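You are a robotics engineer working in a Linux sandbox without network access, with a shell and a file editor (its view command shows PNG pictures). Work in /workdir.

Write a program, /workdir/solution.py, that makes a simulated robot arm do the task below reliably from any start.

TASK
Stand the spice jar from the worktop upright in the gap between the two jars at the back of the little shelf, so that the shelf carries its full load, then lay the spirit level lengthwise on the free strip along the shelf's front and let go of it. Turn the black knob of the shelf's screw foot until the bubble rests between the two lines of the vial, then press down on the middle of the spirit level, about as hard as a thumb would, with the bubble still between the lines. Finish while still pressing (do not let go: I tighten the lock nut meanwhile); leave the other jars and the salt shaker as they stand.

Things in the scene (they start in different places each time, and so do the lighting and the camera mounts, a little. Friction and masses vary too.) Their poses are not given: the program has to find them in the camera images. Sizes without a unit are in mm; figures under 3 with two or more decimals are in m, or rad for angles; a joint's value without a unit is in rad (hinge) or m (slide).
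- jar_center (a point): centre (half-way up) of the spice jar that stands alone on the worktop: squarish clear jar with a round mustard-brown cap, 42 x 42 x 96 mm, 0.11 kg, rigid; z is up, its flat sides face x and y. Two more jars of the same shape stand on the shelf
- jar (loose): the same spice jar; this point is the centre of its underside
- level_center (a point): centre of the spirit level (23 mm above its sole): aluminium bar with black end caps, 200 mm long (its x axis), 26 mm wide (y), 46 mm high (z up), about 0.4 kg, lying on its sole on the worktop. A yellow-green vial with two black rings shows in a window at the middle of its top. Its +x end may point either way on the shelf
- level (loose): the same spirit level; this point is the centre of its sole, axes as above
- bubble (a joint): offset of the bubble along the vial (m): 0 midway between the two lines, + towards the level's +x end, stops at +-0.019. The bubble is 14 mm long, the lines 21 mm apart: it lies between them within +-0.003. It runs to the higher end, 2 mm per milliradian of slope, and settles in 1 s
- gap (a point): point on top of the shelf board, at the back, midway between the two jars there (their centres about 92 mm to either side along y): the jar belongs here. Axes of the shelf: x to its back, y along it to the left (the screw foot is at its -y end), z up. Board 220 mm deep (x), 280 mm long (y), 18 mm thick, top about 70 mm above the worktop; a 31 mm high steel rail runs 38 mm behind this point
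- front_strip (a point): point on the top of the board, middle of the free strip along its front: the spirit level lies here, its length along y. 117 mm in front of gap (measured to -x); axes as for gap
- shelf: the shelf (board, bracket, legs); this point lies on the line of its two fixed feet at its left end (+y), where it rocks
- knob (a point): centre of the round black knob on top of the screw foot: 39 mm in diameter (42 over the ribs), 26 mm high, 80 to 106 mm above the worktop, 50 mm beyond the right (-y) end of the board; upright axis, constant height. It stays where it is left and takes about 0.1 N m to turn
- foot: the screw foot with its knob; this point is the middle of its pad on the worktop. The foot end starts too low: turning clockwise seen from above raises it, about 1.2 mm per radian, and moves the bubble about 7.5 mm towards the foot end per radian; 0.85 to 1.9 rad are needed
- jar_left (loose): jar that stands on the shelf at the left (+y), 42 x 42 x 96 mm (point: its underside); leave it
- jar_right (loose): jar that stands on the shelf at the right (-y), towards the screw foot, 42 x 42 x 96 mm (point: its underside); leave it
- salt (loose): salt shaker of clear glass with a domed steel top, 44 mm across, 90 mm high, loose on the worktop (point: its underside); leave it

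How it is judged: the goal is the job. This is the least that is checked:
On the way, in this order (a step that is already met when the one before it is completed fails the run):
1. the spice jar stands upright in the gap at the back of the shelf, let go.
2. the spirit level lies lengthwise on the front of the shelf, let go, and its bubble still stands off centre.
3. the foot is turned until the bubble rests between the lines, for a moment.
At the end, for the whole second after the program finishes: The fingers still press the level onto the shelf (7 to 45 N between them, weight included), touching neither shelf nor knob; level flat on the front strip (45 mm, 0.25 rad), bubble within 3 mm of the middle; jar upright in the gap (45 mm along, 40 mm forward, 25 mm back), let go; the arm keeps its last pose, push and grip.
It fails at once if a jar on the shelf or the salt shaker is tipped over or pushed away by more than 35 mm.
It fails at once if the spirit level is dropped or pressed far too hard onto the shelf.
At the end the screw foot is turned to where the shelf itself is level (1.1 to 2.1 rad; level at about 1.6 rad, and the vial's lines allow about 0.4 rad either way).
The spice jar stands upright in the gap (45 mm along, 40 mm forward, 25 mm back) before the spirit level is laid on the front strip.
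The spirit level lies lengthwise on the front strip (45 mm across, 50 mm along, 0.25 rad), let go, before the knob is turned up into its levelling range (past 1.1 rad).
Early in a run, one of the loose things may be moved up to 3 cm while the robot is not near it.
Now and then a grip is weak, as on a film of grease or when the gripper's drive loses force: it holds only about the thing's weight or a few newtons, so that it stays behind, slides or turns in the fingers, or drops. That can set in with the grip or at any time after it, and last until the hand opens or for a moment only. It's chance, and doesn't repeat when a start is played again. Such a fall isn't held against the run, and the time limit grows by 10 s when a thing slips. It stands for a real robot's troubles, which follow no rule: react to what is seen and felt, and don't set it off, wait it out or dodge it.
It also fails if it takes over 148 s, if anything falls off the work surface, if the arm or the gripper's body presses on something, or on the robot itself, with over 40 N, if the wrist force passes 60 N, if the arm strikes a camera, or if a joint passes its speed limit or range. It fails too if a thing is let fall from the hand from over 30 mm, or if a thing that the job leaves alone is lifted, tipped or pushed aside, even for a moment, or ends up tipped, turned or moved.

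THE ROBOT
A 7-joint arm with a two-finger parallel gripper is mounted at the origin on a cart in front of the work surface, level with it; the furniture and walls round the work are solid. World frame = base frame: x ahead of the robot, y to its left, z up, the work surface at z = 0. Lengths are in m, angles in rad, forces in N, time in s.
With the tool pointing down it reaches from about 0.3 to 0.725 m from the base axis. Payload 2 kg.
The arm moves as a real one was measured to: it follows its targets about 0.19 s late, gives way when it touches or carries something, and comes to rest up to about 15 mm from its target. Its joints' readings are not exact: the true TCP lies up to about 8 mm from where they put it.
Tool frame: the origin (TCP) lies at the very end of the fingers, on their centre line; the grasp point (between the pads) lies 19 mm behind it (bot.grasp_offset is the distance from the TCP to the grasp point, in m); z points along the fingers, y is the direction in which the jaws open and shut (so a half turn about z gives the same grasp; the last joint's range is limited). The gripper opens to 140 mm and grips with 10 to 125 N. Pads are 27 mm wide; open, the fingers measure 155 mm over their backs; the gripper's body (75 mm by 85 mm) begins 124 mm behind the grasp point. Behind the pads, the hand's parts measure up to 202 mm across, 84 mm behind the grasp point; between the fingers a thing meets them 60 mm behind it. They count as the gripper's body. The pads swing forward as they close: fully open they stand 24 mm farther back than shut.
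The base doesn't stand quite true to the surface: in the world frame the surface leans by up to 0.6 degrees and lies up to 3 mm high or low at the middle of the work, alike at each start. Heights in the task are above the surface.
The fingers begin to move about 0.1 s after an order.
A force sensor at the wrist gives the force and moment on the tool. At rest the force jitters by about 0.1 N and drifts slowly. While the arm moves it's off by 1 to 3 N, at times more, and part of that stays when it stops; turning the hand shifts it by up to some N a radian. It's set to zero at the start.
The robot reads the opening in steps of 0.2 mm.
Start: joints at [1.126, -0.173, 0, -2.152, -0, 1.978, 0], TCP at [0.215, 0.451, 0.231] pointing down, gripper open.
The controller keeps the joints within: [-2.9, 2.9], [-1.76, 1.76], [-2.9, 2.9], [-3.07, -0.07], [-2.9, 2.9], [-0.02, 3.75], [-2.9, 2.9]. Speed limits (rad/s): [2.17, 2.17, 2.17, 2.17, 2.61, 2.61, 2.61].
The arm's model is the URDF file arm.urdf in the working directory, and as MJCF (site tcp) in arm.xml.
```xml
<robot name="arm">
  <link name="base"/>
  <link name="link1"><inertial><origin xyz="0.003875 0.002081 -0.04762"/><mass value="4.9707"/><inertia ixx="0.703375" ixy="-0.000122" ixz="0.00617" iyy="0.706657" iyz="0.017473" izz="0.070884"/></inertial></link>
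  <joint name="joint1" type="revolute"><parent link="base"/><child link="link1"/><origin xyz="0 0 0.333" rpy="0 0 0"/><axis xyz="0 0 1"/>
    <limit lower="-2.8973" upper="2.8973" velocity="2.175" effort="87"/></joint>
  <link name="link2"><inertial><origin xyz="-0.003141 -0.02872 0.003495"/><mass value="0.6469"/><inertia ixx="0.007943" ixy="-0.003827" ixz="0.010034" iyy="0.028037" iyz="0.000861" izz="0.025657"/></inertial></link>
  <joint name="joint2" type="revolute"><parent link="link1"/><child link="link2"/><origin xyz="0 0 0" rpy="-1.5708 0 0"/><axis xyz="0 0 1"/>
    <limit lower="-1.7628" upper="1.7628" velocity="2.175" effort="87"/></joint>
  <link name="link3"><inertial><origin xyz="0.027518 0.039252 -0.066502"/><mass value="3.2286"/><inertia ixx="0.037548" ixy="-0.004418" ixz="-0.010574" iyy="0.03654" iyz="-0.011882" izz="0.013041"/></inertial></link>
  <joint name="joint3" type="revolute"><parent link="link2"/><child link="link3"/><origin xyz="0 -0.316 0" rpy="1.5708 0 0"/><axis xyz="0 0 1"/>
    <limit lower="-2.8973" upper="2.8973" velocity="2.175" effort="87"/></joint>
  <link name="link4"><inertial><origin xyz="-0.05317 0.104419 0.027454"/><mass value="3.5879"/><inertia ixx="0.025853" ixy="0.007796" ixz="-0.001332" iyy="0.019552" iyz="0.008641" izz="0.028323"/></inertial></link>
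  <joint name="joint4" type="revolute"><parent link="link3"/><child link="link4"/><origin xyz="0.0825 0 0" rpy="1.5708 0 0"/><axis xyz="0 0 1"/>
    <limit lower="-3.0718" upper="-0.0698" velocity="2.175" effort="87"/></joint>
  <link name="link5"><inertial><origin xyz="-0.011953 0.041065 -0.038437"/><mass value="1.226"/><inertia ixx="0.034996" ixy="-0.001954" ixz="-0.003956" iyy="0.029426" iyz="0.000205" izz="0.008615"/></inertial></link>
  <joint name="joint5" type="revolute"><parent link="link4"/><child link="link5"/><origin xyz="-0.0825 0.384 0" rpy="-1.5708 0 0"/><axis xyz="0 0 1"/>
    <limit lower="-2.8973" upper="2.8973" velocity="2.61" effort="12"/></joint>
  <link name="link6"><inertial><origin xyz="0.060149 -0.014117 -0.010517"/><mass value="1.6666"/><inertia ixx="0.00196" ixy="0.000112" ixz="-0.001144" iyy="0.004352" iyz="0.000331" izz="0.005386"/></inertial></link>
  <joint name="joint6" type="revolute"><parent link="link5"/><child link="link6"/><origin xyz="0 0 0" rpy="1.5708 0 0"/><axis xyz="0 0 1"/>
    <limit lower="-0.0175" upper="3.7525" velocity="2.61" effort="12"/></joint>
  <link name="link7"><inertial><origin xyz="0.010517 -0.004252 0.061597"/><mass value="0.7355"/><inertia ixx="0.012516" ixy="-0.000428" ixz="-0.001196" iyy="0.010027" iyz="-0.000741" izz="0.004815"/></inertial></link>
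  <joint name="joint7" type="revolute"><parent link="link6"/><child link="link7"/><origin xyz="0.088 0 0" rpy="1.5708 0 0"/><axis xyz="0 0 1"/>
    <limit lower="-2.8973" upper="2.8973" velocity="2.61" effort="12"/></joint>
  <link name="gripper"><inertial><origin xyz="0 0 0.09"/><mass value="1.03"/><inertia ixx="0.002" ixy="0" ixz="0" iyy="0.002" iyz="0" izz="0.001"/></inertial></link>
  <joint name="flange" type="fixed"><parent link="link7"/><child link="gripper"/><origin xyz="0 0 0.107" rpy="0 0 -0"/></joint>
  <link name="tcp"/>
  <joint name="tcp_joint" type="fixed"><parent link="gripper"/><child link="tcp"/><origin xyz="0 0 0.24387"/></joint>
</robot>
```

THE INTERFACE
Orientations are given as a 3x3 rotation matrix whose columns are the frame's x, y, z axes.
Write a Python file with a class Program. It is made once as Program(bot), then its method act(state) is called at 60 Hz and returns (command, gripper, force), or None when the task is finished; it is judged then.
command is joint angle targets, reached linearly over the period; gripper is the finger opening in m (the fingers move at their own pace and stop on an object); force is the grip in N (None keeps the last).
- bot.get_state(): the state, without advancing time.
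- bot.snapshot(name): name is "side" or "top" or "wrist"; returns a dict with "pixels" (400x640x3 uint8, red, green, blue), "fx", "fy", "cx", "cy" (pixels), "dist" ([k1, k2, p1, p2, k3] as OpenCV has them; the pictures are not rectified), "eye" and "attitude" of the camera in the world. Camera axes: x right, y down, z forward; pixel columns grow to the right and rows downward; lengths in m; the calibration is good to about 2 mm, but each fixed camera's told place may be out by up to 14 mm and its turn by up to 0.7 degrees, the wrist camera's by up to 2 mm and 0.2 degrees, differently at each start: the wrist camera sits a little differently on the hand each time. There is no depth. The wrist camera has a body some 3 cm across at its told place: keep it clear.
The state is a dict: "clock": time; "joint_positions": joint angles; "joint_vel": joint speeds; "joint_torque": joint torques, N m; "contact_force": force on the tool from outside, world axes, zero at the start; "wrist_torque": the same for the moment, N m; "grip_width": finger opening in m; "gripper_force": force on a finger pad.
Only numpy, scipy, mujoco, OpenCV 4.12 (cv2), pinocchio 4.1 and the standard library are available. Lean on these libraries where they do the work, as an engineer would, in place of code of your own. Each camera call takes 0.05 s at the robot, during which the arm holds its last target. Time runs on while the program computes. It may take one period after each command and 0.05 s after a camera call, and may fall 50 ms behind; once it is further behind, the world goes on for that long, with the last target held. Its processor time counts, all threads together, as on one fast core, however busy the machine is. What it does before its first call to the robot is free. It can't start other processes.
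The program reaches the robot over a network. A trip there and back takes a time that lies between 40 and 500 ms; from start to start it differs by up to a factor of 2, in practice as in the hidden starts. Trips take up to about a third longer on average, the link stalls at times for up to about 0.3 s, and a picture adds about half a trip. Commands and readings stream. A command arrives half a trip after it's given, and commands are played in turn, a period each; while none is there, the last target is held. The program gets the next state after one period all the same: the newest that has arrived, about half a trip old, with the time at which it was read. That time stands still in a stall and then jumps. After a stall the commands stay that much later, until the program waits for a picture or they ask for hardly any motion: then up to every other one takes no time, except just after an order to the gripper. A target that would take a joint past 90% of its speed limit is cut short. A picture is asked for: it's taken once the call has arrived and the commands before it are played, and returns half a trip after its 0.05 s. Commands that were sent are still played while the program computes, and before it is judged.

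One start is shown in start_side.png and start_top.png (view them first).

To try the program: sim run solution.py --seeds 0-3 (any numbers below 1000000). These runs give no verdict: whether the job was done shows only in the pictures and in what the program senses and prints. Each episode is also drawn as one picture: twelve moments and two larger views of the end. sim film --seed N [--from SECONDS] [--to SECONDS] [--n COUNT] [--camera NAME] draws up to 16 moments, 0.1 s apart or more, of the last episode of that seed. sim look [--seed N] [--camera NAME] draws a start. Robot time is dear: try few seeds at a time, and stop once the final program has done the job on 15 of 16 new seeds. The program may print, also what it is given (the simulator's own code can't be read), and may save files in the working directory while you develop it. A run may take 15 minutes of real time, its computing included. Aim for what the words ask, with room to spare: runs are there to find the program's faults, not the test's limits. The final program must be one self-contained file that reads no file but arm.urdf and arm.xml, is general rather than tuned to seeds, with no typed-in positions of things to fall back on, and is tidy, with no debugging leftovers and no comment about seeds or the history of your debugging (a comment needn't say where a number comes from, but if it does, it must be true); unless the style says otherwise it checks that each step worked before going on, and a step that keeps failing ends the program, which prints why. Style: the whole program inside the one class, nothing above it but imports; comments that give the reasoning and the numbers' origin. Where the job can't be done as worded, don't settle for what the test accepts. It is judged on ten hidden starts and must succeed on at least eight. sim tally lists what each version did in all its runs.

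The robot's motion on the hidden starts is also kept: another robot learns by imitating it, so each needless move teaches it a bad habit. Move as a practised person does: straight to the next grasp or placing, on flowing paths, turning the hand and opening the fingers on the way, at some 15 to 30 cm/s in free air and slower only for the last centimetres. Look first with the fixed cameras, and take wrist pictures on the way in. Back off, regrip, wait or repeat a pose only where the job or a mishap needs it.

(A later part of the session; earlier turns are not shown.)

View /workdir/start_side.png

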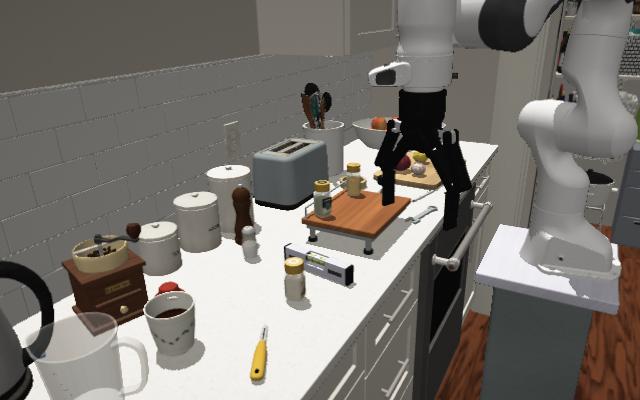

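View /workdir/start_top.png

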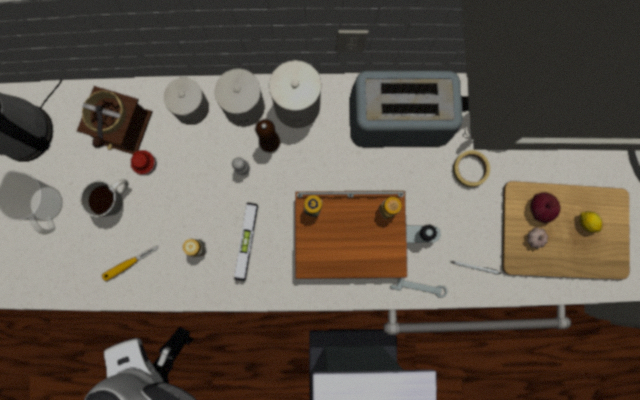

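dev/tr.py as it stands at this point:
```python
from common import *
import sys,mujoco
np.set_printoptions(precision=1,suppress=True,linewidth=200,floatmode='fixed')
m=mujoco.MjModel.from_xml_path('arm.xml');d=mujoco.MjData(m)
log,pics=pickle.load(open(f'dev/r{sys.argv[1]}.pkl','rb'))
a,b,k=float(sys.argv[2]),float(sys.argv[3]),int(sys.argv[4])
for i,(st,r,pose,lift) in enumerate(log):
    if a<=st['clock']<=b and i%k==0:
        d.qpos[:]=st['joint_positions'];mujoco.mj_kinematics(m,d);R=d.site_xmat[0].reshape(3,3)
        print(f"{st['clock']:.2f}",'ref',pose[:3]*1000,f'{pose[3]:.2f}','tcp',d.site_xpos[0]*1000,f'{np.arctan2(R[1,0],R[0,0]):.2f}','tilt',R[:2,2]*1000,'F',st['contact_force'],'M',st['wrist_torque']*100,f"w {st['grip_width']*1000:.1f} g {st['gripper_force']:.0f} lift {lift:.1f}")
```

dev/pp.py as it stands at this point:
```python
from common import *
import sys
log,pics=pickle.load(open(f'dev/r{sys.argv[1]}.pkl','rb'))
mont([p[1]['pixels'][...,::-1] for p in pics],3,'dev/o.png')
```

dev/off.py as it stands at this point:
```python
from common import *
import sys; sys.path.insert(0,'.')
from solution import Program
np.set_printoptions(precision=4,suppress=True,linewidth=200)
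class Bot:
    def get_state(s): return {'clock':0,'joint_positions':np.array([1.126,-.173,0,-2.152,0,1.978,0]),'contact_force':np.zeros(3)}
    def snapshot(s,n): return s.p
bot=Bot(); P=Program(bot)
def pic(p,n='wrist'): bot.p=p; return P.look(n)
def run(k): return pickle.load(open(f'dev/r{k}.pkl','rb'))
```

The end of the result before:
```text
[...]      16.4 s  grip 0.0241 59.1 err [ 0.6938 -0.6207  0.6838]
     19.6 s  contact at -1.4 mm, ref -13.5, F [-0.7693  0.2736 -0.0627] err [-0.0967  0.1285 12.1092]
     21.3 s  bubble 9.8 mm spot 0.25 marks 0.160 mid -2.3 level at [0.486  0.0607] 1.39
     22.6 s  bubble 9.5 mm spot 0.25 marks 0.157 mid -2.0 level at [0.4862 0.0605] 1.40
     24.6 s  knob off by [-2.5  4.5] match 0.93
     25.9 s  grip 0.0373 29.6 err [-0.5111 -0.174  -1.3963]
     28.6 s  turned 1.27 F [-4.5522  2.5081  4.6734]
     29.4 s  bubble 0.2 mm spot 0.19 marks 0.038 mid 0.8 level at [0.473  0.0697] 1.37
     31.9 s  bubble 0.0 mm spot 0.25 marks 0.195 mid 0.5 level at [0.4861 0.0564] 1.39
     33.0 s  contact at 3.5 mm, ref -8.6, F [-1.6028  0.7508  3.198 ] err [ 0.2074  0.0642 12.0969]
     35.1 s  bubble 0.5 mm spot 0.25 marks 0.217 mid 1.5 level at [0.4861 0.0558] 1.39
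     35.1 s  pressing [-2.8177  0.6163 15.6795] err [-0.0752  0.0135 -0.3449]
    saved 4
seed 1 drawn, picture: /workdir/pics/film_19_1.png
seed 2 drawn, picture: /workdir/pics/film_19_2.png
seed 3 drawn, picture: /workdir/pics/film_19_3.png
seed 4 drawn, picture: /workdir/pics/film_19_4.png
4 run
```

```bash
cd /workdir; python3 dev/tr.py 1 14.6 16.6 3; python3 dev/tr.py 3 16.2 19.8 9;  python3 dev/pp.py 1
```

View /workdir/dev/o.png

View /workdir/pics/film_19_3.png

```text
14.61 ref [473.4 324.9  15.0] 0.17 tcp [473.6 322.8  15.2] 0.17 tilt [-0.5 -0.3] F [-1.1  0.0  0.5] M [ 4.7  7.9 -0.4] w 70.1 g 0 lift -0.0
14.66 ref [473.4 324.9  15.0] 0.17 tcp [473.8 322.8  15.2] 0.17 tilt [-0.2 -0.1] F [-1.1 -0.2 -0.2] M [ 1.7  9.5 -0.0] w 69.0 g 0 lift -0.0
14.71 ref [473.4 324.9  15.0] 0.17 tcp [473.8 322.9  15.2] 0.17 tilt [-0.1 -0.1] F [-1.1  0.1 -0.2] M [ 4.8  9.2 -0.2] w 58.0 g 0 lift -0.0
14.76 ref [473.4 324.9  15.0] 0.17 tcp [473.8 322.8  15.2] 0.17 tilt [-0.2 -0.1] F [-0.9  0.0 -0.1] M [ 3.5  6.6 -0.5] w 45.6 g 0 lift -0.0
14.81 ref [473.4 324.9  15.0] 0.17 tcp [474.0 323.4  15.4] 0.17 tilt [0.7 1.0] F [-0.5  1.4  0.5] M [41.1 -3.1  7.4] w 33.1 g 0 lift -0.0
14.86 ref [473.4 324.9  15.0] 0.17 tcp [474.5 324.5  15.9] 0.17 tilt [3.2 2.7] F [-3.3 -0.1 -1.9] M [14.1 68.0 23.5] w 24.1 g 59 lift 0.0
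14.91 ref [473.4 324.9  15.5] 0.17 tcp [474.5 324.5  15.8] 0.17 tilt [3.2 2.8] F [-1.9  0.8  4.2] M [16.4 55.9 -4.3] w 24.1 g 60 lift 0.5
14.96 ref [473.4 324.9  17.4] 0.17 tcp [474.5 324.5  15.8] 0.17 tilt [3.2 2.8] F [-1.9  0.4  2.3] M [16.4 46.5 -0.9] w 24.1 g 59 lift 1.7
15.00 ref [473.4 324.9  21.3] 0.17 tcp [474.5 324.5  15.8] 0.17 tilt [3.2 2.8] F [-1.8  0.3  2.8] M [12.2 41.3 -2.1] w 24.1 g 59 lift 3.1
15.06 ref [473.4 324.9  27.5] 0.17 tcp [474.5 324.5  15.8] 0.17 tilt [3.2 2.8] F [-1.6  0.7  1.3] M [24.9 24.9 -3.7] w 24.1 g 59 lift 3.8
15.11 ref [473.4 324.9  35.7] 0.17 tcp [474.4 324.5  15.8] 0.17 tilt [3.2 2.7] F [-1.2  0.3 -0.5] M [27.7 -1.8 -1.8] w 24.9 g 32 lift 3.9
15.16 ref [473.4 324.9  45.8] 0.17 tcp [474.4 324.4  15.7] 0.17 tilt [3.1 2.7] F [-0.7  1.0 -0.7] M [33.4 -5.5 -1.1] w 25.5 g 14 lift 3.9
15.21 ref [473.4 324.9  57.1] 0.17 tcp [474.4 324.5  15.7] 0.17 tilt [3.1 2.7] F [-0.9  0.8 -0.5] M [33.9 -4.7 -1.6] w 25.5 g 12 lift 3.9
15.26 ref [473.4 324.9  69.1] 0.17 tcp [474.4 324.4  15.7] 0.17 tilt [3.1 2.7] F [-0.8  1.0 -0.5] M [36.4 -1.7 -2.0] w 25.5 g 12 lift 3.9
15.31 ref [473.4 324.9  81.0] 0.17 tcp [474.4 324.5  15.7] 0.17 tilt [3.2 2.7] F [-0.8  1.0 -0.5] M [38.9  0.8 -1.1] w 25.5 g 12 lift 3.9
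15.36 ref [473.4 324.8  92.1] 0.17 tcp [474.4 324.5  15.7] 0.17 tilt [3.1 2.7] F [-0.9  1.0 -0.5] M [40.3  1.7 -1.2] w 25.5 g 12 lift 3.9
15.41 ref [473.4 324.3 101.9] 0.17 tcp [474.5 324.5  15.9] 0.17 tilt [3.4 2.9] F [-1.2  0.7 -1.9] M [35.6 14.8 -1.3] w 25.5 g 12 lift 3.9
15.46 ref [473.4 323.3 109.8] 0.18 tcp [474.5 324.5  17.4] 0.17 tilt [3.7 3.1] F [-1.2  0.8 -3.1] M [37.7 13.8 -2.1] w 25.5 g 11 lift 3.9
15.51 ref [473.3 321.5 115.5] 0.19 tcp [474.4 324.4  21.6] 0.17 tilt [3.8 3.1] F [-1.3  1.0 -3.4] M [25.9 18.7 -3.0] w 25.5 g 10 lift 3.9
15.56 ref [473.3 318.8 119.0] 0.21 tcp [474.5 324.5  29.2] 0.17 tilt [3.6 3.0] F [-1.2 -1.0 -2.9] M [-23.6   8.7  -3.3] w 25.5 g 9 lift 3.9
15.61 ref [473.2 315.1 120.6] 0.23 tcp [474.8 324.6  39.7] 0.17 tilt [3.1 2.6] F [-1.2 -0.9 -2.6] M [-30.2   5.8  -3.9] w 25.5 g 7 lift 3.9
15.65 ref [473.2 310.3 120.9] 0.26 tcp [475.3 324.7  50.2] 0.17 tilt [3.2 2.6] F [-1.7 -0.3 -1.6] M [-1.6 12.8 -0.3] w 22.2 g 0 lift 3.9
15.71 ref [473.2 310.3 120.9] 0.26 tcp [476.4 325.4  66.6] 0.17 tilt [5.2 3.9] F [-1.6 -0.1 -0.9] M [ 4.6  9.6 -0.2] w 1.7 g 0 lift 3.9
15.76 ref [473.2 310.3 120.9] 0.26 tcp [477.3 326.0  81.1] 0.17 tilt [7.1 5.2] F [-0.8  0.6 -0.6] M [ 2.9  7.5 -0.4] w 0.0 g 0 lift 3.9
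15.81 ref [473.2 310.3 120.9] 0.26 tcp [477.8 326.3  94.7] 0.17 tilt [8.6 6.2] F [-0.7  0.3  0.3] M [5.4 8.4 0.4] w 0.0 g 0 lift 3.9
15.86 ref [473.2 310.3 120.9] 0.26 tcp [477.9 326.4 106.7] 0.17 tilt [9.7 6.9] F [-1.4 -0.1  1.5] M [ 5.7  8.6 -0.3] w 0.0 g 0 lift 3.9
15.91 ref [473.2 310.3 120.9] 0.26 tcp [477.8 326.0 116.5] 0.17 tilt [10.3  7.3] F [-0.9  0.2  1.5] M [ 8.0  8.9 -1.1] w 0.0 g 0 lift 3.9
15.96 ref [473.2 310.3 120.9] 0.26 tcp [477.4 325.0 123.7] 0.18 tilt [10.4  7.3] F [-1.1  0.2  2.3] M [ 9.7 10.5 -1.3] w 0.0 g 0 lift 3.9
16.01 ref [473.2 310.3 120.9] 0.26 tcp [477.0 323.0 128.2] 0.19 tilt [10.1  7.1] F [-1.3 -0.2  1.3] M [ 9.4 15.2 -1.4] w 0.0 g 0 lift 3.9
16.06 ref [473.2 310.3 120.9] 0.26 tcp [477.0 320.3 130.5] 0.21 tilt [9.4 6.5] F [-1.0  0.2  0.9] M [14.3  7.8 -0.9] w 0.0 g 0 lift 3.9
16.11 ref [473.2 310.3 120.9] 0.26 tcp [476.6 316.2 130.5] 0.23 tilt [8.2 5.6] F [-1.3  0.3  0.5] M [16.6  1.1 -0.6] w 0.0 g 0 lift 3.9
16.16 ref [473.2 310.3 120.9] 0.26 tcp [475.3 310.6 129.2] 0.26 tilt [4.4 3.0] F [-1.5 -1.0  0.3] M [-19.0  12.6   7.3] w 0.0 g 0 lift 3.9
16.21 ref [473.2 310.3 120.9] 0.26 tcp [474.4 306.7 128.0] 0.27 tilt [1.4 1.0] F [-1.4 -1.8 -0.9] M [-20.2  11.8  -2.1] w 0.0 g 0 lift 3.9
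16.26 ref [473.2 310.3 120.9] 0.26 tcp [474.2 305.5 127.5] 0.26 tilt [0.4 0.3] F [-0.9 -0.9 -0.4] M [-8.7  8.8 -0.7] w 0.0 g 0 lift 3.9
16.31 ref [473.2 310.3 120.9] 0.26 tcp [474.3 305.6 127.6] 0.26 tilt [0.5 0.4] F [-1.2  0.1 -0.1] M [ 1.7 12.2  0.3] w 0.0 g 0 lift 3.9
16.36 ref [473.2 310.3 120.9] 0.26 tcp [474.3 305.6 127.7] 0.26 tilt [0.8 0.6] F [-1.0 -0.1 -0.1] M [ 1.8  8.5 -0.5] w 0.0 g 0 lift 3.9
16.41 ref [473.2 310.3 120.9] 0.26 tcp [474.4 305.7 128.0] 0.26 tilt [1.1 0.8] F [-1.0 -0.1  0.0] M [ 3.9  8.3 -0.4] w 0.0 g 0 lift 3.9
16.46 ref [473.2 310.3 120.9] 0.26 tcp [474.4 305.7 128.2] 0.26 tilt [1.5 1.0] F [-0.9 -0.3 -0.1] M [ 1.1  6.8 -0.4] w 0.0 g 0 lift 3.9
16.51 ref [473.2 310.3 120.9] 0.26 tcp [474.5 305.8 128.4] 0.26 tilt [1.7 1.2] F [-1.1 -0.2 -0.1] M [ 3.8  8.5 -0.0] w 0.0 g 0 lift 3.9
16.56 ref [473.2 310.3 120.9] 0.26 tcp [474.5 305.8 128.5] 0.26 tilt [1.9 1.3] F [-1.0 -0.2 -0.2] M [ 1.3  8.4 -0.4] w 0.0 g 0 lift 3.9
16.27 ref [506.0 321.1  15.0] 0.16 tcp [506.2 319.0  15.2] 0.16 tilt [-0.6  0.4] F [ 0.0 -0.4 -0.4] M [ 1.5  9.0 -0.8] w 55.9 g 0 lift -0.0
16.43 ref [506.0 321.1  15.1] 0.16 tcp [506.6 320.3  15.9] 0.16 tilt [1.7 2.4] F [ 0.4  1.7 -2.1] M [ 86.9 -17.9  -8.3] w 24.1 g 59 lift 0.1
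16.57 ref [506.0 321.1  23.1] 0.16 tcp [506.6 320.6  15.7] 0.16 tilt [2.0 2.5] F [-0.6 -0.8  2.4] M [-15.5  32.5  -1.2] w 24.1 g 60 lift 3.4
16.73 ref [506.0 321.1  49.5] 0.16 tcp [506.6 320.6  15.7] 0.16 tilt [2.0 2.5] F [-0.5 -0.8  2.7] M [-17.4  31.1  -1.0] w 24.1 g 60 lift 3.9
16.88 ref [506.0 321.1  84.8] 0.16 tcp [506.6 320.6  15.7] 0.16 tilt [2.0 2.5] F [-0.5 -0.8  2.5] M [-19.5  29.7  -1.4] w 24.1 g 60 lift 3.9
17.02 ref [505.5 318.2 111.7] 0.17 tcp [506.6 320.6  15.7] 0.16 tilt [2.0 2.5] F [-0.3 -0.8  2.5] M [-18.8  29.9  -1.2] w 24.1 g 60 lift 3.9
17.18 ref [503.1 305.9 120.5] 0.23 tcp [505.5 319.9  19.7] 0.16 tilt [-0.4  1.0] F [ 0.2 -0.1 -7.4] M [-4.0  7.9 -0.1] w 24.1 g 59 lift 3.9
17.32 ref [498.2 281.3 120.6] 0.35 tcp [505.4 319.9  46.0] 0.16 tilt [-3.1 -0.8] F [ 0.4 -1.1 -6.1] M [-0.4  6.9  0.1] w 24.1 g 59 lift 3.9
17.48 ref [491.2 245.3 120.6] 0.52 tcp [507.5 321.2  85.6] 0.16 tilt [0.3 1.2] F [ 0.4 -0.4 -3.1] M [2.9 4.6 0.4] w 24.1 g 58 lift 3.9
17.62 ref [482.6 201.5 120.6] 0.73 tcp [507.2 319.9 114.5] 0.17 tilt [2.5 2.2] F [-0.2  0.5 -2.2] M [16.3  1.4 -1.6] w 23.6 g 62 lift 3.9
17.77 ref [473.6 155.0 120.6] 0.96 tcp [504.2 308.8 122.4] 0.22 tilt [-0.3  0.4] F [ 1.5  2.0 -2.9] M [ 33.7 -12.7  -0.7] w 23.6 g 62 lift 3.9
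17.93 ref [465.1 111.6 120.6] 1.17 tcp [499.0 283.8 119.2] 0.34 tilt [-2.8 -1.2] F [ 0.5  1.3 -5.0] M [21.1  0.2 -1.0] w 23.6 g 62 lift 3.9
18.07 ref [458.2  76.3 120.6] 1.34 tcp [493.2 247.7 118.8] 0.51 tilt [-1.9 -0.9] F [-0.3  1.2 -4.5] M [13.3  0.2 -0.6] w 23.6 g 62 lift 3.9
18.22 ref [453.6  52.5 117.7] 1.45 tcp [486.0 206.3 119.7] 0.70 tilt [-1.3 -0.3] F [ 1.2 -0.4 -3.8] M [5.0 0.2 0.4] w 23.6 g 62 lift 3.9
18.38 ref [451.3  41.0 101.7] 1.51 tcp [476.6 157.0 120.4] 0.94 tilt [-1.3  0.2] F [-0.9  0.4 -3.7] M [-4.4  1.9  0.6] w 23.6 g 62 lift 3.9
18.52 ref [450.8  38.6  93.5] 1.52 tcp [467.6 113.4 120.2] 1.15 tilt [-2.2  0.5] F [ 1.2  0.1 -3.4] M [-4.6  6.2  1.0] w 23.6 g 62 lift 3.9
18.67 ref [450.8  38.6  90.5] 1.52 tcp [460.2  79.6 119.9] 1.32 tilt [-3.2  0.8] F [-0.9 -0.4 -3.9] M [-18.4   3.7   2.2] w 23.6 g 62 lift 3.9
18.82 ref [450.8  38.6  87.5] 1.52 tcp [454.4  53.8 118.1] 1.44 tilt [-3.3  1.1] F [-0.6 -1.4 -2.0] M [-17.9   2.7   2.2] w 23.6 g 62 lift 3.9
18.98 ref [450.8  38.6  84.5] 1.52 tcp [451.4  41.7 102.5] 1.50 tilt [-1.4  1.3] F [-0.3 -0.7 -4.1] M [-16.3   1.9   1.1] w 23.6 g 62 lift 3.9
19.12 ref [450.8  38.6  81.5] 1.52 tcp [449.8  38.9  91.3] 1.52 tilt [-4.5  0.9] F [-0.5 -0.2 -5.6] M [-6.4  3.4  0.5] w 23.6 g 62 lift 3.9
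19.27 ref [450.8  38.6  78.5] 1.52 tcp [450.5  38.9  89.9] 1.52 tilt [-3.1  1.0] F [-0.2  0.1 -3.8] M [ 0.6 -2.7  0.3] w 23.6 g 62 lift 3.9
19.43 ref [450.8  38.6  75.5] 1.52 tcp [450.7  39.0  89.0] 1.52 tilt [-2.4  1.0] F [-1.3  0.7 -0.6] M [-2.5 37.7 -9.7] w 23.6 g 63 lift 3.9
19.57 ref [450.8  38.6  89.0] 1.52 tcp [450.7  39.0  88.7] 1.52 tilt [-1.7  1.0] F [-1.6  1.6  0.7] M [  7.3  54.7 -13.9] w 23.6 g 63 lift -0.0
19.73 ref [450.8  38.6  89.0] 1.52 tcp [450.7  39.2  88.3] 1.52 tilt [-0.6  1.0] F [-2.2  1.7  2.9] M [ -7.3  78.6 -19.5] w 23.6 g 63 lift -0.0
```

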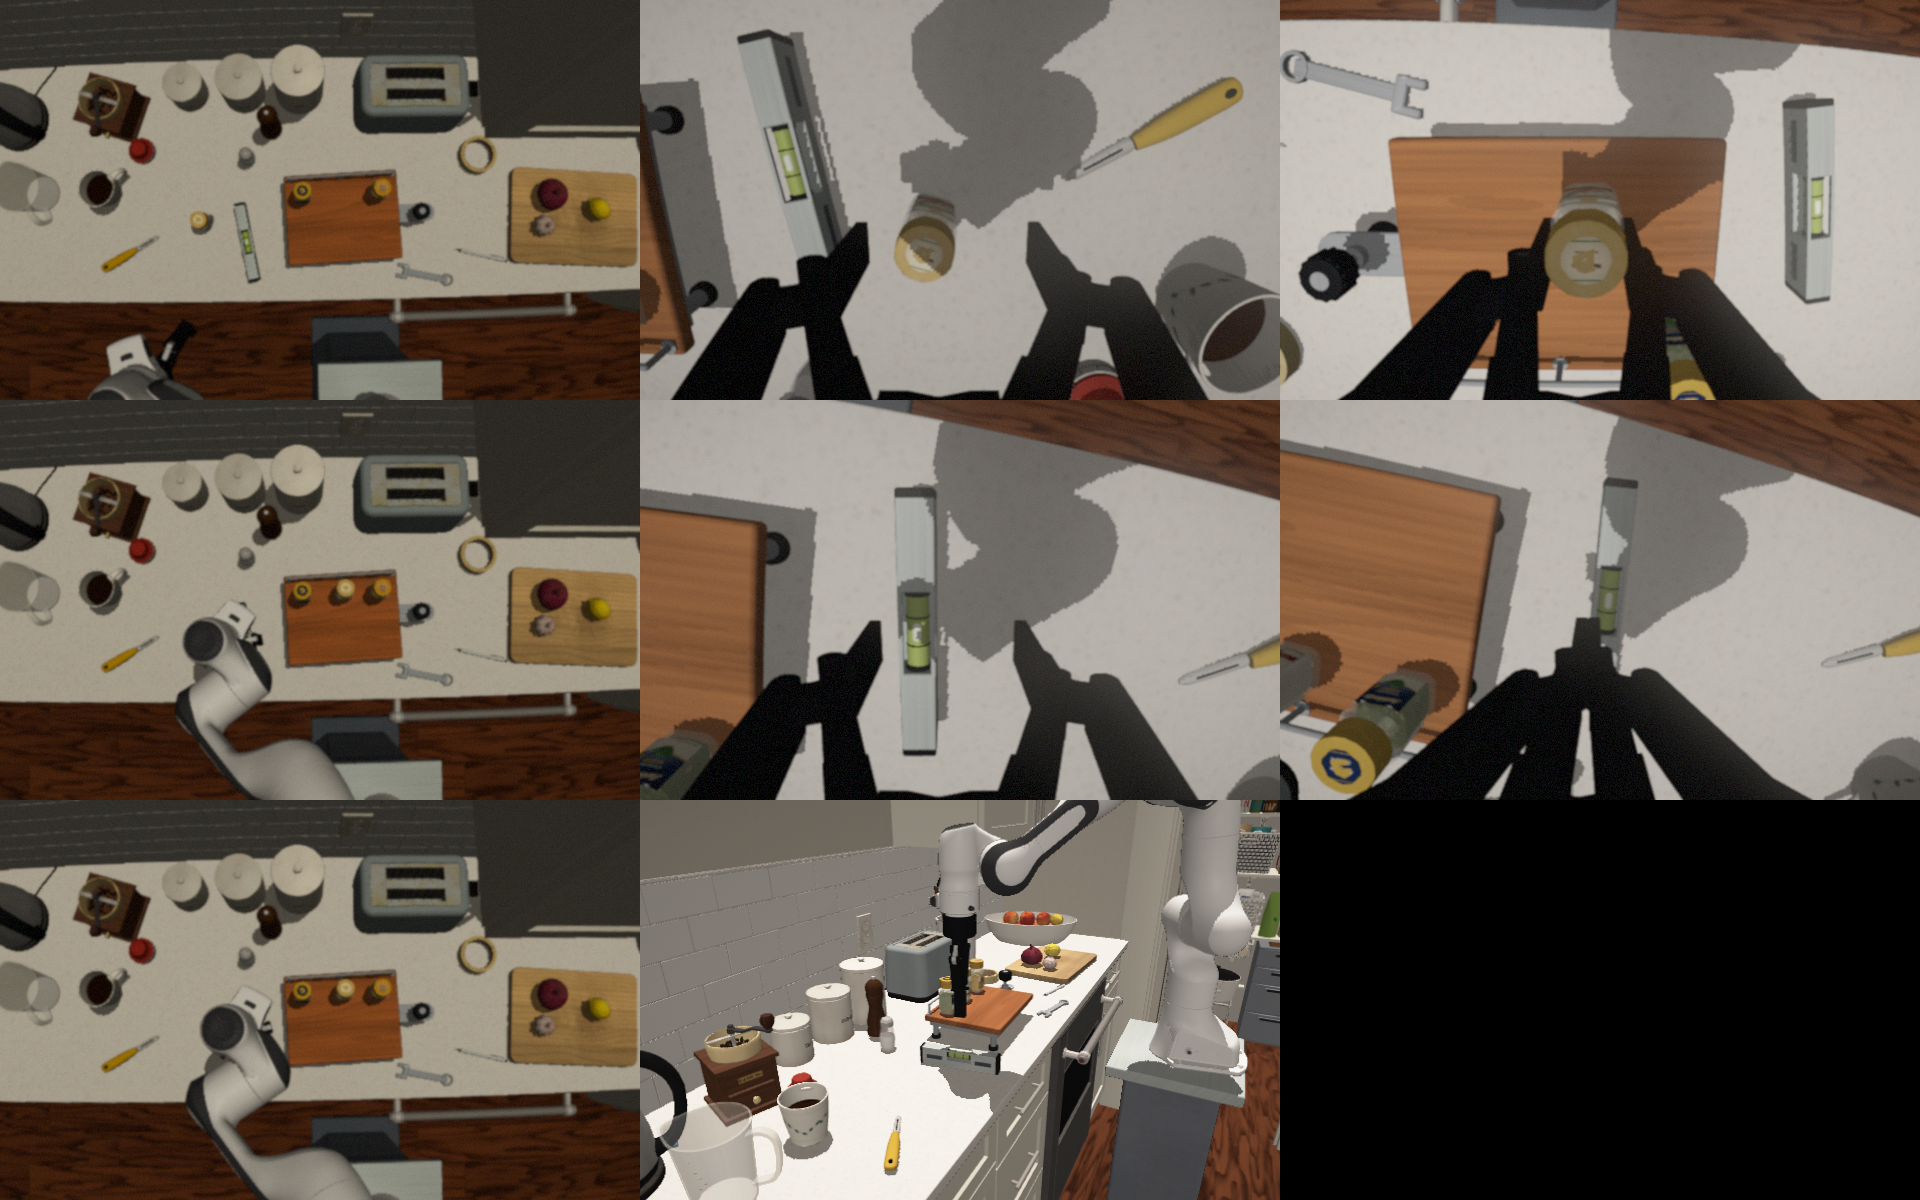

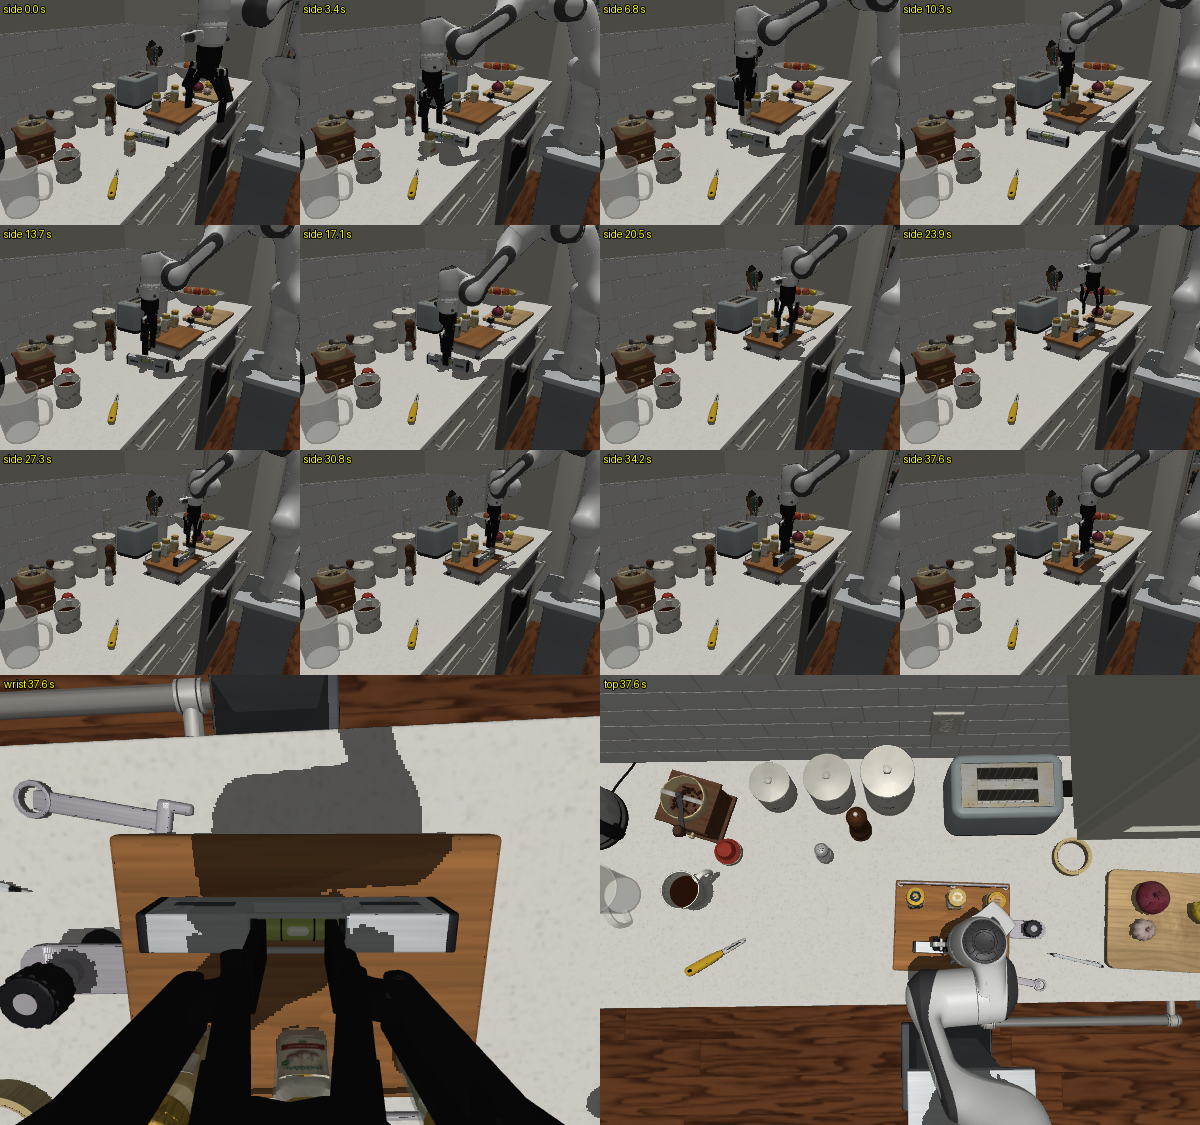

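```bash
cd /workdir; cat > dev/a9.py <<'E'
from off import *
np.set_printoptions(precision=2)
def go(pose):
    p0=P.pose.copy()
    for u in np.linspace(0,1,60): P.pose=p0+(np.array(pose)-p0)*u; P.q=P.inverse()
    print(np.array(pose),P.q,np.linalg.norm(P.forward(P.q)[0]-pose[:3]).round(4),P.forward(P.q)[1][:,2])
for x,y in((.43,.03),(.49,.1)):
  for yaw in (1.4,-1.75):
    go([x,y,.09,yaw,0]);go([x,y,.09,yaw,.785]);go([x,y,.09,yaw,-.785]);go([x,y,.09,yaw,0])
E
python3 dev/a9.py
```

```text
[0.43 0.03 0.09 1.4  0.  ] [ 0.07 -0.2   0.   -2.58 -0.    2.37 -1.33] 0.0 [ 0.  0. -1.]
[0.43 0.03 0.09 1.4  0.79] [-0.43  0.    0.   -2.51  0.88  2.05 -2.45] 0.0 [ 0.12  0.7  -0.71]
[ 0.43  0.03  0.09  1.4  -0.79] [ 0.51  0.25  0.   -2.16 -0.6   1.8  -0.57] 0.0 [-0.12 -0.7  -0.71]
[0.43 0.03 0.09 1.4  0.  ] [ 0.07 -0.2   0.   -2.58 -0.    2.37 -1.33] 0.0 [ 0. -0. -1.]
[ 0.43  0.03  0.09 -1.75  0.  ] [ 0.07 -0.2   0.   -2.58 -0.    2.37  1.82] 0.0 [-0.  0. -1.]
[ 0.43  0.03  0.09 -1.75  0.79] [ 0.5   0.25  0.   -2.15 -0.6   1.79  2.58] 0.0 [-0.13 -0.7  -0.71]
[ 0.43  0.03  0.09 -1.75 -0.79] [-0.43 -0.    0.   -2.52  0.89  2.06  0.7 ] 0.0 [ 0.13  0.7  -0.71]
[ 0.43  0.03  0.09 -1.75  0.  ] [ 0.07 -0.2   0.   -2.58 -0.    2.37  1.82] 0.0 [ 0. -0. -1.]
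[0.49 0.1  0.09 1.4  0.  ] [ 0.2  -0.01  0.   -2.35 -0.    2.34 -1.2 ] 0.0 [ 0. -0. -1.]
[0.49 0.1  0.09 1.4  0.79] [-0.23  0.08  0.   -2.42  1.    2.15 -2.35] 0.0 [ 0.12  0.7  -0.71]
[ 0.49  0.1   0.09  1.4  -0.79] [ 0.57  0.47  0.   -1.81 -0.55  1.67 -0.6 ] 0.0 [-0.12 -0.7  -0.71]
[0.49 0.1  0.09 1.4  0.  ] [ 0.2  -0.01  0.   -2.35 -0.    2.34 -1.2 ] 0.0 [ 0. -0. -1.]
[ 0.49  0.1   0.09 -1.75  0.  ] [ 0.2  -0.01  0.   -2.35 -0.    2.34  1.95] 0.0 [-0.  0. -1.]
[ 0.49  0.1   0.09 -1.75  0.79] [ 0.57  0.48  0.   -1.8  -0.55  1.67  2.54] 0.0 [-0.13 -0.7  -0.71]
[ 0.49  0.1   0.09 -1.75 -0.79] [-0.23  0.08  0.   -2.42  1.01  2.15  0.79] 0.0 [ 0.13  0.7  -0.71]
[ 0.49  0.1   0.09 -1.75  0.  ] [ 0.2  -0.01  0.   -2.35 -0.    2.34  1.95] 0.0 [ 0. -0. -1.]
```

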